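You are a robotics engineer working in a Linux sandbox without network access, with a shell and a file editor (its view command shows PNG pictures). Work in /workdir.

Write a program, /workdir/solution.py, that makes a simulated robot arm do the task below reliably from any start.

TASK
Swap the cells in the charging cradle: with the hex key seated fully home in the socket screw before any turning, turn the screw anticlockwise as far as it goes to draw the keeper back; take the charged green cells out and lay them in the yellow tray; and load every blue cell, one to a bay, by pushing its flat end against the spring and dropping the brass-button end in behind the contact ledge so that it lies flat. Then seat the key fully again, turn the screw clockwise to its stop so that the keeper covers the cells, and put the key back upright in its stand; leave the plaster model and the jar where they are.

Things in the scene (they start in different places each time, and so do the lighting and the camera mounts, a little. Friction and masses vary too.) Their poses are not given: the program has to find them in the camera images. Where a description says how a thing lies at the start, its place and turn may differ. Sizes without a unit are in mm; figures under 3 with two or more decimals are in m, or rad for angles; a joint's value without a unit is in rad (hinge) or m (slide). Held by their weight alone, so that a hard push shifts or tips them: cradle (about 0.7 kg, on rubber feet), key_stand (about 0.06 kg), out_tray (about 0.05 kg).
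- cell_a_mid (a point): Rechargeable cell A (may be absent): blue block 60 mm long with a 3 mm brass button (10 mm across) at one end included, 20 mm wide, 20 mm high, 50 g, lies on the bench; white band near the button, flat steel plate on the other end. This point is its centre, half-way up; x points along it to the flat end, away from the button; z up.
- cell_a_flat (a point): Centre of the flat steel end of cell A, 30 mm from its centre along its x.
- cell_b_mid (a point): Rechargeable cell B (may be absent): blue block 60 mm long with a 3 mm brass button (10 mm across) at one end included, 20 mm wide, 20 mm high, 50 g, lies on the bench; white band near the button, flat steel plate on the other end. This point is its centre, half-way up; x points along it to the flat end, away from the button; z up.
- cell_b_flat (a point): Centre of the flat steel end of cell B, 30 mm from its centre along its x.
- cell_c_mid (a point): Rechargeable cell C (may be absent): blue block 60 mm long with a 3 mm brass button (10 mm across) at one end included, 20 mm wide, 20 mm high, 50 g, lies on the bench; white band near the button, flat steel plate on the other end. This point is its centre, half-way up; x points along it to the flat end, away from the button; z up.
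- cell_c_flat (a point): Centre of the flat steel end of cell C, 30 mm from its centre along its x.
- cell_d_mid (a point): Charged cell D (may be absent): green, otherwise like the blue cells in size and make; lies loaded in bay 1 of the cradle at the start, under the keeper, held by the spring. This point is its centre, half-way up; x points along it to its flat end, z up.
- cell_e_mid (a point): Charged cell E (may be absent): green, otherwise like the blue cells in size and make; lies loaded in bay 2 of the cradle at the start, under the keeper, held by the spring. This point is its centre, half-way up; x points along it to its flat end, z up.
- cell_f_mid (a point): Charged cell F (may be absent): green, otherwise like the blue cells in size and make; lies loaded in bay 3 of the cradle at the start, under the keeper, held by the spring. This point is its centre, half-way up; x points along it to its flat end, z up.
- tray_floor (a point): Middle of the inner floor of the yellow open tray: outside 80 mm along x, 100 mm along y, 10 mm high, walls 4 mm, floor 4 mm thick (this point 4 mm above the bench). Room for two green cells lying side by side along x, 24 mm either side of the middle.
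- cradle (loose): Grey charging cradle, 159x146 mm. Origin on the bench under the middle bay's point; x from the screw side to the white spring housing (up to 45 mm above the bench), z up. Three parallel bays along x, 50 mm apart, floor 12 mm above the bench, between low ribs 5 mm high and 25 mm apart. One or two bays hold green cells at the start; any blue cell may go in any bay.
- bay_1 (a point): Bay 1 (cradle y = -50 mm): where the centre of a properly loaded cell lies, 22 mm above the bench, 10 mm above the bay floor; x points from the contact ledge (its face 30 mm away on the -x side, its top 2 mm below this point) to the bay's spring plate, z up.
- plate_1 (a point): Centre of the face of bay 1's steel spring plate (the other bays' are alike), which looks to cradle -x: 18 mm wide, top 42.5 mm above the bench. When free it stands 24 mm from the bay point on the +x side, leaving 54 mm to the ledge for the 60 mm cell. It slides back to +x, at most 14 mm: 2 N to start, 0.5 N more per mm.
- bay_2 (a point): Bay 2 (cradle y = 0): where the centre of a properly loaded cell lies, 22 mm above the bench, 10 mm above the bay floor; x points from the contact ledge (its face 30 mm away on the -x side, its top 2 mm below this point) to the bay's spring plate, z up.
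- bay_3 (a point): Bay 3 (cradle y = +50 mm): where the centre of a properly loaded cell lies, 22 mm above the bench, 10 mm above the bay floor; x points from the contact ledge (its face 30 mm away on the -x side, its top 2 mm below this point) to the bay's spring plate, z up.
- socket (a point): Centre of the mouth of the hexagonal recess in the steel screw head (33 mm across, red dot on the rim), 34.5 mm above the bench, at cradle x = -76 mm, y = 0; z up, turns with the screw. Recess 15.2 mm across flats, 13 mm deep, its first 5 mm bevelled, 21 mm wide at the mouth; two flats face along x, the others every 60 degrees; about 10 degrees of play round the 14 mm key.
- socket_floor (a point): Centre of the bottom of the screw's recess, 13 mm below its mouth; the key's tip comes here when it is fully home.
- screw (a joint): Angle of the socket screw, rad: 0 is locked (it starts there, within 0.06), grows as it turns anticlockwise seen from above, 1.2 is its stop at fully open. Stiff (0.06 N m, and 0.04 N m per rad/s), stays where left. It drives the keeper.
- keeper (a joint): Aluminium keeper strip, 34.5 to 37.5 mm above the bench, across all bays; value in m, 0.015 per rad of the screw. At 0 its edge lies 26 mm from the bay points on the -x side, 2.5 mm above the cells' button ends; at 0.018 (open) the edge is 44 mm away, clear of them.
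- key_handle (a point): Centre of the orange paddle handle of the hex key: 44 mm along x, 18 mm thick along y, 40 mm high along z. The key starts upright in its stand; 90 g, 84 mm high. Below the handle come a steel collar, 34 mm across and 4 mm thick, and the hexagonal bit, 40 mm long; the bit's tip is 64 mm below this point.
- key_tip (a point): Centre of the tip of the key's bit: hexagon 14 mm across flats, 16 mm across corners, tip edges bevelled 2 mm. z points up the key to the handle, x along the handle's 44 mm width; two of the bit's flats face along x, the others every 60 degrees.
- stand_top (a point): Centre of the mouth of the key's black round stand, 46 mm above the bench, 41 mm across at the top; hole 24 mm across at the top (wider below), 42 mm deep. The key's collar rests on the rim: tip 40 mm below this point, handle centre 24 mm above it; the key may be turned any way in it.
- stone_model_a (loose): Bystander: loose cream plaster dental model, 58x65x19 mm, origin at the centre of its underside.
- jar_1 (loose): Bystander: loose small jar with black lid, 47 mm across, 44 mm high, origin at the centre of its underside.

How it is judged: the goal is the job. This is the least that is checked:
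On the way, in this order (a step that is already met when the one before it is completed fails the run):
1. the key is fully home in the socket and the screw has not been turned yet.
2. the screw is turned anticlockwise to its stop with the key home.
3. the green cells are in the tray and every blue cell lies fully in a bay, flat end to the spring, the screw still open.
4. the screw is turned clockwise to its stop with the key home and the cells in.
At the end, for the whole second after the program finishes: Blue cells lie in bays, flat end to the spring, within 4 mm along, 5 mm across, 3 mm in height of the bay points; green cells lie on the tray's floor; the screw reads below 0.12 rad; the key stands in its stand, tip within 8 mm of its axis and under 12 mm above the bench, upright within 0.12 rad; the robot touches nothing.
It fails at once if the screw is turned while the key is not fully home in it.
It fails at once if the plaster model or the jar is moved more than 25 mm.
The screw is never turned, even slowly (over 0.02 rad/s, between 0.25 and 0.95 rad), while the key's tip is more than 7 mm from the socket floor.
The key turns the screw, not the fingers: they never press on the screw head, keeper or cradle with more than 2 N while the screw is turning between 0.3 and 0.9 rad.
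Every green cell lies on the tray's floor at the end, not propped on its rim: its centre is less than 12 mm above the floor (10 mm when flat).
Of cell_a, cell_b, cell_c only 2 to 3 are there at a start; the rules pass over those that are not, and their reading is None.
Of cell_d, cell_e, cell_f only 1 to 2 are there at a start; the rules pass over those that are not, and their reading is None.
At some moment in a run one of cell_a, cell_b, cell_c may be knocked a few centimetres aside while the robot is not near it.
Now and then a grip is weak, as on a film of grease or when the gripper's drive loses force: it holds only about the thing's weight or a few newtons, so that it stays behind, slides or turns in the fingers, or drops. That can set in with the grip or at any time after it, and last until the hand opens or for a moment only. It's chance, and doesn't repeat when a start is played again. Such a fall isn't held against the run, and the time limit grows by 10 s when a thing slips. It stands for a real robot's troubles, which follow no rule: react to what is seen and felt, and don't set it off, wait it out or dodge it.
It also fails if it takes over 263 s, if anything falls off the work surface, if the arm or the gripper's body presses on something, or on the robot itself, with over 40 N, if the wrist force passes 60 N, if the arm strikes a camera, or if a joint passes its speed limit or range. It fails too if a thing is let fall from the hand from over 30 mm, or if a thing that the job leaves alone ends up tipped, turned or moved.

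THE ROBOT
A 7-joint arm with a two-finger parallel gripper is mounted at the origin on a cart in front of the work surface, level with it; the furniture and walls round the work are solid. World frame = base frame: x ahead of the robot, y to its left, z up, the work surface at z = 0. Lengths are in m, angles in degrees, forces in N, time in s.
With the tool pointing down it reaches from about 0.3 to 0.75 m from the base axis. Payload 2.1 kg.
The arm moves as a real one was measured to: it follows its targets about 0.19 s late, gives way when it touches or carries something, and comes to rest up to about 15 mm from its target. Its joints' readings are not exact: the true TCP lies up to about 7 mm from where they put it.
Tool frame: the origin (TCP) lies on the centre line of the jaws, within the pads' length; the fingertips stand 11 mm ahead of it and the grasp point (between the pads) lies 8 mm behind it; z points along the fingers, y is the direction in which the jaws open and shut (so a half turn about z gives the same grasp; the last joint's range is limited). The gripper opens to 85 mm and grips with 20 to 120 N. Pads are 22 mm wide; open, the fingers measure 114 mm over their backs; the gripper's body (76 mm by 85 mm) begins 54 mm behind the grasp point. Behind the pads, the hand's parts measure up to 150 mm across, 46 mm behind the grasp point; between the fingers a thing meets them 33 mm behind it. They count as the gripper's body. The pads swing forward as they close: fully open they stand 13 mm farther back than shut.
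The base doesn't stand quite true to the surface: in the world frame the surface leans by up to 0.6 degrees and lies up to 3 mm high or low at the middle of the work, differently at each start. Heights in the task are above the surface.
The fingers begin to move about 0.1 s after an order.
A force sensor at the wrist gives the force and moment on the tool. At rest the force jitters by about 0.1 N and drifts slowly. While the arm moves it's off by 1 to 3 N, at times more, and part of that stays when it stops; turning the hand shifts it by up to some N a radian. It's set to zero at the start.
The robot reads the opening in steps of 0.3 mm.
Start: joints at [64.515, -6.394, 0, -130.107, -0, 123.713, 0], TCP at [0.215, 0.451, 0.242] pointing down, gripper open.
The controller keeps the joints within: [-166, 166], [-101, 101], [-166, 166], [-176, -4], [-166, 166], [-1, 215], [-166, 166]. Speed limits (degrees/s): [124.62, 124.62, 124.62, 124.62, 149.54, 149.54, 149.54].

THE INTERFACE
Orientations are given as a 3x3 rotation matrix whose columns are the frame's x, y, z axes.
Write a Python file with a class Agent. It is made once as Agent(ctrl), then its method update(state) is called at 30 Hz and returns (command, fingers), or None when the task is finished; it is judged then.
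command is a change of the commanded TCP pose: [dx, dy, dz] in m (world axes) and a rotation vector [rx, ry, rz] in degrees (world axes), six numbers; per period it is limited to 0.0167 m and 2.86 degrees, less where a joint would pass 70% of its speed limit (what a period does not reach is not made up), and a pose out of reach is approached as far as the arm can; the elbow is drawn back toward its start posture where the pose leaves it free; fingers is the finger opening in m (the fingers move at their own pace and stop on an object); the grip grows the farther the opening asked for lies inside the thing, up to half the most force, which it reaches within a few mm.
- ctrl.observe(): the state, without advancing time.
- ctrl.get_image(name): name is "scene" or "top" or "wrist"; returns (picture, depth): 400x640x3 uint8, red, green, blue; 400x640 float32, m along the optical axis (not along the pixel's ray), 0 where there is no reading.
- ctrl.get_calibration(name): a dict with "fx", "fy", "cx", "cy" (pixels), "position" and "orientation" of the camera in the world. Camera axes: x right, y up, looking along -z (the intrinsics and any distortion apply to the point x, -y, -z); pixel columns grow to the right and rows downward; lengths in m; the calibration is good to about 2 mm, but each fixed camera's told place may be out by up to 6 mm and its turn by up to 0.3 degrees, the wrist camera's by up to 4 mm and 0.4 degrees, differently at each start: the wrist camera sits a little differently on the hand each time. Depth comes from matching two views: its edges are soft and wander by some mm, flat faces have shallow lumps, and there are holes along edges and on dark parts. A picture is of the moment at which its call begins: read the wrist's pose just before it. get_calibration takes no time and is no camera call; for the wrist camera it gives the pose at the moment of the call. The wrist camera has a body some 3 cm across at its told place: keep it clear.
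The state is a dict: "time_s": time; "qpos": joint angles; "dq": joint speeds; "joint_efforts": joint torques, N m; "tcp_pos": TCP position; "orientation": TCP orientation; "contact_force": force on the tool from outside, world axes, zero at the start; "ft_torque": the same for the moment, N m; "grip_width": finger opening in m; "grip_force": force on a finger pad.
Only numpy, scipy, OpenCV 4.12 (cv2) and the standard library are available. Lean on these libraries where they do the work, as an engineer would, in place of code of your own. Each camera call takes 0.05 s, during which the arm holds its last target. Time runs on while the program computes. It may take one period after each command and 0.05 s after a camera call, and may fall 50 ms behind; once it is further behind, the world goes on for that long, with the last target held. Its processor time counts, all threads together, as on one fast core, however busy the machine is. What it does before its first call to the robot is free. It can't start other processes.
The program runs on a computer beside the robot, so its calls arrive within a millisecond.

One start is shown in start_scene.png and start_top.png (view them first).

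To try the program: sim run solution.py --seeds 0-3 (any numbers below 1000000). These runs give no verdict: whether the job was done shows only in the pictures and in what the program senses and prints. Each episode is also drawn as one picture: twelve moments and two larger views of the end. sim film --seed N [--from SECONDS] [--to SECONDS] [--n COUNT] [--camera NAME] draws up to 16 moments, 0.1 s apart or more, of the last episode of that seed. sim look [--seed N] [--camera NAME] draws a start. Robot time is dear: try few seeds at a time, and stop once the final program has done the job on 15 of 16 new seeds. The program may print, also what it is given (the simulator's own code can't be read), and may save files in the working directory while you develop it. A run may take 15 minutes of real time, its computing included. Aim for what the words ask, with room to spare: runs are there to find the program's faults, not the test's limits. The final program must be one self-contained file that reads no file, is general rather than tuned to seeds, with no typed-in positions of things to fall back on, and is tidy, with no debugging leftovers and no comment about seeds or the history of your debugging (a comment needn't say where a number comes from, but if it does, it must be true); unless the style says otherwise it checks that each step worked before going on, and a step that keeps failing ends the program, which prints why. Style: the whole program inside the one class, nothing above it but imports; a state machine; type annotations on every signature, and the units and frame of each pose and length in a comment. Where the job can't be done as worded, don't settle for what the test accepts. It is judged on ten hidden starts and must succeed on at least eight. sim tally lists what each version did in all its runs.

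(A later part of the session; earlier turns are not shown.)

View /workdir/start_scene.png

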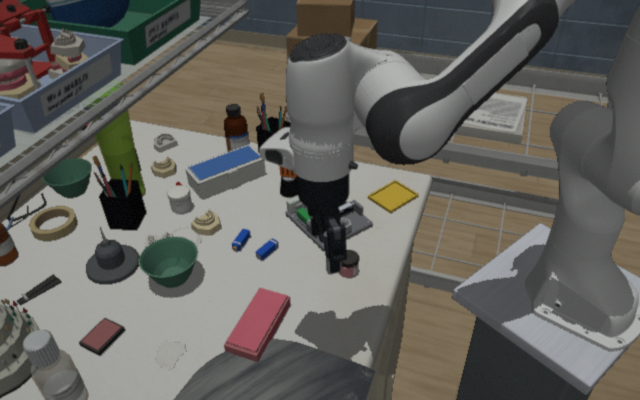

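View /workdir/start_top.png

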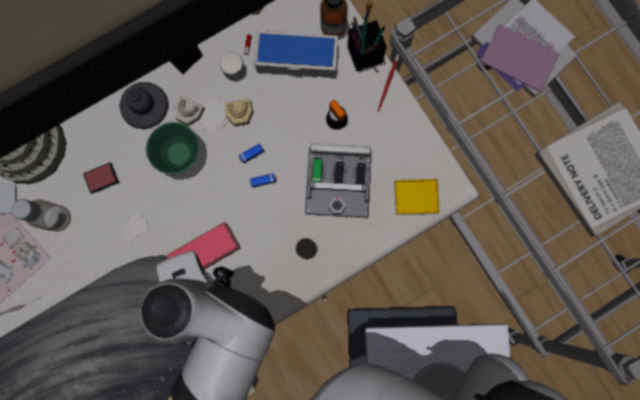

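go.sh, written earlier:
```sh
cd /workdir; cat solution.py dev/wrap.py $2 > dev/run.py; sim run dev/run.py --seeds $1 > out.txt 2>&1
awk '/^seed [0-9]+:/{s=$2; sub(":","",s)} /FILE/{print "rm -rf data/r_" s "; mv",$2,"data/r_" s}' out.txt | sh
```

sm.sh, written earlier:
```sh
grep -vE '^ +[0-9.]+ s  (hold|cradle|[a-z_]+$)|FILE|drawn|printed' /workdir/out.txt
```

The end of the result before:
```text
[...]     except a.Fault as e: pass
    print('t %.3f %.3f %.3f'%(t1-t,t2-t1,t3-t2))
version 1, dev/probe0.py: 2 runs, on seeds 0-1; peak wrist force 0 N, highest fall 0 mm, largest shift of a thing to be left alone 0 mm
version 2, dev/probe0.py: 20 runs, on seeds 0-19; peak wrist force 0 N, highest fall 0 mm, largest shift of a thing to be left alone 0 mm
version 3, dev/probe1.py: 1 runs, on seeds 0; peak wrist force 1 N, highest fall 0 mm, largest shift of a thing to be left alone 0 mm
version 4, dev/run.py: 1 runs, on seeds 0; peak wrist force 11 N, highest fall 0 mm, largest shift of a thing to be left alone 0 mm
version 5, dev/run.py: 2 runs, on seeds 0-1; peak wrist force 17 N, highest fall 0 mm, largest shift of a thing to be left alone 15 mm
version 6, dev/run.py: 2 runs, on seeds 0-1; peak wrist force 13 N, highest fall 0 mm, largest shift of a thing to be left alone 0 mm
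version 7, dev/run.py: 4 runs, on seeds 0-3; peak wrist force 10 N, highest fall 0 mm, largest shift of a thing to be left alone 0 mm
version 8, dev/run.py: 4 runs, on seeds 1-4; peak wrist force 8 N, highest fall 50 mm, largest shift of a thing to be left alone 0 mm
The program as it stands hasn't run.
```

```bash
cd /workdir && nproc && sh dev/go.sh 1,4,5,6 ; sh dev/sm.sh
```

View /workdir/start_scene.png

```text
4
seed 1: ran (118.27 s, 0.48 s of it while the program computed)
  peaks (forces smoothed over 0.04 s; joint_speed as a share of its limit): {'wrist_N': 9.99, 'joint_speed': 0.48}
      10.6 s  WEAK True 30.7 w 17.7
      15.0 s  the held thing has moved in the fingers
      15.0 s  tip [0.74 0.34 0.39] mm
      15.3 s  WEAK False 17.4 w 17.7
      16.6 s  seat_key failed: the grip is weak
      20.8 s  WEAK True 24.7 w 17.7
      21.7 s  the held thing has moved in the fingers
      21.7 s  tip [-0.41  1.63  0.43] mm
      22.0 s  WEAK False 2.8 w 18.1
      23.3 s  seat_key failed: the grip is weak
      28.0 s  tip [-0.53  1.59  0.43] mm
      32.0 s  turned 86.8 of 78.1 degrees, ending at 0.073 + 0.047 N m give [ 0.78 -6.64  0.01]
      37.7 s  stand moved [-0.7  -0.53] area 1231
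      72.0 s  cell at [1.53 0.1  0.99] mm after 2.07
      86.7 s  cell at [1.48 0.01 0.93] mm after 2.07
     101.0 s  tip [-0.24  0.63  0.41] mm
     105.1 s  turned 88.7 of 78.5 degrees, ending at 0.039 + 0.051 N m give [-6.29  1.82 -0.06]
     110.7 s  stand moved [-1.35  0.43] area 1203
     116.9 s  finished: cells swapped, keeper shut, key in its stand
seed 4: ran (130.35 s, 0.65 s of it while the program computed)
  peaks (forces smoothed over 0.04 s; joint_speed as a share of its limit): {'wrist_N': 11.49, 'joint_speed': 0.47}
      14.5 s  tip [-0.1   0.86  0.77] mm
      18.5 s  turned 85.7 of 76.4 degrees, ending at 0.069 + 0.049 N m give [-0.14 -2.41  0.01]
      24.1 s  stand moved [-1.02 -0.49] area 1201
      57.3 s  cell at [1.36 0.33 0.99] mm after 2.07
      77.5 s  cell at [ 1.57 -0.02  1.01] mm after 2.07
      93.7 s  cell at [1.36 0.13 0.75] mm after 2.07
     101.4 s  WEAK True 25.5 w 17.7
     102.1 s  WEAK False 13.2 w 17.7
     103.3 s  lift_key failed: the grip is weak
     113.8 s  tip [0.32 0.87 0.72] mm
     117.8 s  turned 86.1 of 77.0 degrees, ending at 0.041 + 0.049 N m give [-4.07  0.63 -0.05]
     123.2 s  stand moved [-1.58  0.85] area 1224
     129.0 s  finished: cells swapped, keeper shut, key in its stand
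seed 5: ran (116.93 s, 0.68 s of it while the program computed)
  peaks (forces smoothed over 0.04 s; joint_speed as a share of its limit): {'wrist_N': 11.59, 'joint_speed': 0.45}
      15.2 s  tip [0.06 0.17 0.69] mm
      19.2 s  turned 84.1 of 75.3 degrees, ending at 0.059 + 0.053 N m give [-4.8  -1.84 -0.09]
      24.7 s  stand moved [-0.22 -0.23] area 1238
      57.6 s  cell at [1.65 0.18 1.08] mm after 2.07
      73.4 s  cell at [1.6  0.56 1.07] mm after 2.07
      86.1 s  cell at [ 1.36 -0.05  0.79] mm after 2.07
      99.5 s  tip [0.2  0.79 0.74] mm
     103.6 s  turned 88.3 of 79.0 degrees, ending at 0.005 + 0.047 N m give [-4.25  0.39 -0.06]
     109.8 s  stand moved [-1.15  0.28] area 1238
     115.6 s  finished: cells swapped, keeper shut, key in its stand
seed 6: ran (164.82 s, 0.48 s of it while the program computed)
  peaks (forces smoothed over 0.04 s; joint_speed as a share of its limit): {'wrist_N': 9.7, 'joint_speed': 0.61}
       9.8 s  WEAK True 24.8 w 17.7
       9.9 s  the held thing has moved in the fingers
       9.9 s  WEAK False 64.6 w 17.1
      14.7 s  tip [-0.96  0.34  0.71] mm
      16.3 s  seat_key failed: the grip is weak
      21.2 s  tip [0.64 0.53 0.75] mm
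      25.3 s  turned 86.2 of 76.3 degrees, ending at 0.072 + 0.051 N m give [-3.23 -2.12 -0.03]
      31.1 s  stand moved [-0.78 -0.69] area 1210
      45.0 s  WEAK True 22.4 w 19.3
      45.4 s  WEAK False 60.6 w 18.1
      46.7 s  the held thing has moved in the fingers
      48.2 s  pick_cell failed: the grip is weak
      98.2 s  cell at [ 1.59 -0.1   1.15] mm after 2.07
     117.0 s  cell at [ 1.6  -0.17  0.88] mm after 2.07
     132.8 s  cell at [1.52 0.04 1.06] mm after 2.07
     147.1 s  tip [0.06 0.45 0.6 ] mm
     151.2 s  turned 87.7 of 78.1 degrees, ending at 0.144 + 0.046 N m give [-4.82 -1.98 -0.04]
     156.9 s  stand moved [-0.98  0.74] area 1216
     163.4 s  finished: cells swapped, keeper shut, key in its stand
4 run
```

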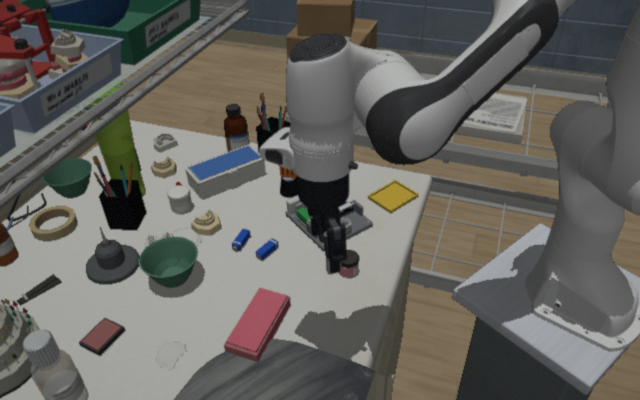

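```bash
cd /workdir && grep -n "drawn" out.txt; grep -E "^seed|cradle" out.txt | cut -c1-110; awk '/^seed 6/,0' out.txt | grep -v hold | sed -n 1,200p | cut -c1-120 | sed -n 20,70p
```

```text
406:seed 1 drawn, picture: /workdir/pics/film_40_1.png
407:seed 4 drawn, picture: /workdir/pics/film_40_4.png
408:seed 5 drawn, picture: /workdir/pics/film_40_5.png
409:seed 6 drawn, picture: /workdir/pics/film_40_6.png
seed 1: ran (118.27 s, 0.48 s of it while the program computed)
       3.5 s  cradle [511.22 307.82   1.22] 9.42 screw [0.02 0.04]
      11.9 s  cradle [510.5  309.04   1.97] 10.18 screw [0.02 0.01]
      35.9 s  cradle [510.48 308.23   1.99] 9.51 screw [1.2  1.17]
      48.5 s  cradle [509.94 308.88   1.27] 9.61 screw [1.2  1.18]
      62.1 s  cradle [509.   308.68   1.2 ] 9.31 screw [1.19 1.18]
      74.3 s  cradle [509.7  308.75   1.37] 9.39 screw [1.21 1.19]
      74.6 s  cradle [509.55 308.82   1.39] 9.33 screw [1.19 1.17]
      89.1 s  cradle [510.02 309.21   1.31] 9.61 screw [1.21 1.18]
      89.5 s  cradle [509.94 309.19   1.35] 9.57 screw [1.21 1.17]
      97.7 s  cradle [510.58 308.65   2.03] 9.46 screw [1.21 1.18]
     108.8 s  cradle [510.49 308.97   1.95] 9.63 screw [0.02 0.02]
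seed 4: ran (130.35 s, 0.65 s of it while the program computed)
       3.8 s  cradle [495.45 195.61   4.27] -9.09 screw [0.04 0.07]
      11.9 s  cradle [495.31 195.36   4.85] -9.09 screw [0.03 0.04]
      22.3 s  cradle [495.39 196.22   4.76] -8.40 screw [1.19 1.16]
      33.5 s  cradle [494.85 195.6    4.16] -8.96 screw [1.2  1.18]
      46.9 s  cradle [494.26 195.75   4.1 ] -8.79 screw [1.2  1.19]
      59.6 s  cradle [494.27 195.8    4.16] -8.59 screw [1.19 1.17]
      59.9 s  cradle [494.4  195.93   4.15] -8.51 screw [1.2  1.18]
      79.9 s  cradle [494.8  195.69   4.15] -8.40 screw [1.18 1.16]
      80.2 s  cradle [495.   195.75   4.16] -8.41 screw [1.2  1.18]
      96.1 s  cradle [494.99 195.64   4.18] -8.44 screw [1.19 1.18]
      96.5 s  cradle [494.99 195.66   4.18] -8.53 screw [1.2  1.17]
     111.0 s  cradle [495.26 195.53   4.79] -8.31 screw [1.18 1.16]
     121.5 s  cradle [495.41 195.72   4.76] -8.41 screw [-0.01  0.02]
seed 5: ran (116.93 s, 0.68 s of it while the program computed)
       4.0 s  cradle [488.18 182.25  -0.1 ] -5.56 screw [0.03 0.07]
      12.5 s  cradle [488.04 181.96   0.4 ] -5.68 screw [0.06 0.06]
      22.9 s  cradle [488.03 182.12   0.36] -5.67 screw [1.21 1.18]
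      33.7 s  cradle [487.52 182.19  -0.11] -5.93 screw [1.18 1.18]
      46.8 s  cradle [486.78 182.36  -0.17] -6.18 screw [1.18 1.16]
      59.9 s  cradle [487.09 182.48  -0.1 ] -5.93 screw [1.19 1.17]
      60.2 s  cradle [487.08 182.67  -0.07] -5.74 screw [1.18 1.16]
      75.7 s  cradle [487.14 182.43  -0.12] -5.90 screw [1.17 1.17]
      76.0 s  cradle [487.11 182.06  -0.11] -6.29 screw [1.18 1.18]
      88.5 s  cradle [487.4  182.4   -0.04] -6.05 screw [1.17 1.16]
      88.8 s  cradle [487.56 182.2   -0.07] -6.07 screw [1.19 1.18]
      96.8 s  cradle [487.94 181.61   0.43] -6.10 screw [1.23 1.18]
     107.3 s  cradle [488.04 181.58   0.38] -6.30 screw [0.03 0.04]
seed 6: ran (164.82 s, 0.48 s of it while the program computed)
       3.8 s  cradle [481.2  187.99   3.98] -3.91 screw [0.04 0.08]
      11.9 s  cradle [481.41 187.9    4.53] -3.83 screw [0.07 0.06]
      29.1 s  cradle [481.33 188.25   4.47] -3.55 screw [1.23 1.17]
      41.8 s  cradle [480.56 188.61   3.83] -3.46 screw [1.18 1.16]
      50.3 s  cradle [480.01 188.88   3.82] -3.51 screw [1.19 1.16]
      62.0 s  cradle [480.03 188.55   3.79] -3.55 screw [1.18 1.18]
      75.1 s  cradle [479.45 188.55   3.79] -3.58 screw [1.18 1.17]
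     100.5 s  cradle [480.1  188.67   3.86] -3.48 screw [1.18 1.17]
     100.9 s  cradle [480.08 188.54   3.87] -3.53 screw [1.19 1.17]
     119.4 s  cradle [480.69 188.64   3.84] -3.35 screw [1.19 1.17]
     119.8 s  cradle [480.74 188.82   3.84] -3.22 screw [1.19 1.16]
     135.3 s  cradle [480.96 188.21   3.89] -3.46 screw [1.19 1.17]
     135.6 s  cradle [481.23 188.16   3.87] -3.54 screw [1.2  1.19]
     144.0 s  cradle [481.73 188.7    4.53] -3.13 screw [1.23 1.16]
     154.9 s  cradle [481.9  187.86   4.49] -3.55 screw [0.03 0.03]
seed 1 drawn, picture: /workdir/pics/film_40_1.png
seed 4 drawn, picture: /workdir/pics/film_40_4.png
seed 5 drawn, picture: /workdir/pics/film_40_5.png
seed 6 drawn, picture: /workdir/pics/film_40_6.png
      21.2 s  tip [0.64 0.53 0.75] mm
      21.2 s  turn_screw
      25.3 s  turned 86.2 of 76.3 degrees, ending at 0.072 + 0.051 N m give [-3.23 -2.12 -0.03]
      25.9 s  lift_key
      27.1 s  inspect_screw
      29.1 s  cradle [481.33 188.25   4.47] -3.55 screw [1.23 1.17]
      29.1 s  stow_key
      31.1 s  stand moved [-0.78 -0.69] area 1210
      37.7 s  choose_cell
      41.8 s  cradle [480.56 188.61   3.83] -3.46 screw [1.18 1.16]
      41.8 s  pick_cell
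      45.0 s  WEAK True 22.4 w 19.3
      45.4 s  WEAK False 60.6 w 18.1
      46.7 s  the held thing has moved in the fingers
      48.2 s  pick_cell failed: the grip is weak
      48.2 s  recover
      49.4 s  choose_cell
      50.3 s  cradle [480.01 188.88   3.82] -3.51 screw [1.19 1.16]
      50.3 s  pick_cell
      54.5 s  lay_in_tray
      60.5 s  choose_cell
      62.0 s  cradle [480.03 188.55   3.79] -3.55 screw [1.18 1.18]
      62.0 s  pick_cell
      67.8 s  lay_in_tray
      73.6 s  choose_cell
      75.1 s  cradle [479.45 188.55   3.79] -3.58 screw [1.18 1.17]
      75.1 s  pick_cell
      82.2 s  pick_cell
      90.2 s  load_bay
      98.2 s  cell at [ 1.59 -0.1   1.15] mm after 2.07
     100.5 s  cradle [480.1  188.67   3.86] -3.48 screw [1.18 1.17]
     100.5 s  choose_cell
     100.9 s  cradle [480.08 188.54   3.87] -3.53 screw [1.19 1.17]
     100.9 s  pick_cell
     110.2 s  load_bay
     117.0 s  cell at [ 1.6  -0.17  0.88] mm after 2.07
     119.4 s  cradle [480.69 188.64   3.84] -3.35 screw [1.19 1.17]
     119.4 s  choose_cell
     119.8 s  cradle [480.74 188.82   3.84] -3.22 screw [1.19 1.16]
     119.8 s  pick_cell
     128.0 s  load_bay
     132.8 s  cell at [1.52 0.04 1.06] mm after 2.07
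     135.3 s  cradle [480.96 188.21   3.89] -3.46 screw [1.19 1.17]
     135.3 s  choose_cell
     135.6 s  cradle [481.23 188.16   3.87] -3.54 screw [1.2  1.19]
     135.7 s  fetch_key
     140.5 s  lift_key
     142.1 s  inspect_screw
     144.0 s  cradle [481.73 188.7    4.53] -3.13 screw [1.23 1.16]
     144.0 s  seat_key
     147.1 s  tip [0.06 0.45 0.6 ] mm
```

View /workdir/pics/film_40_6.png

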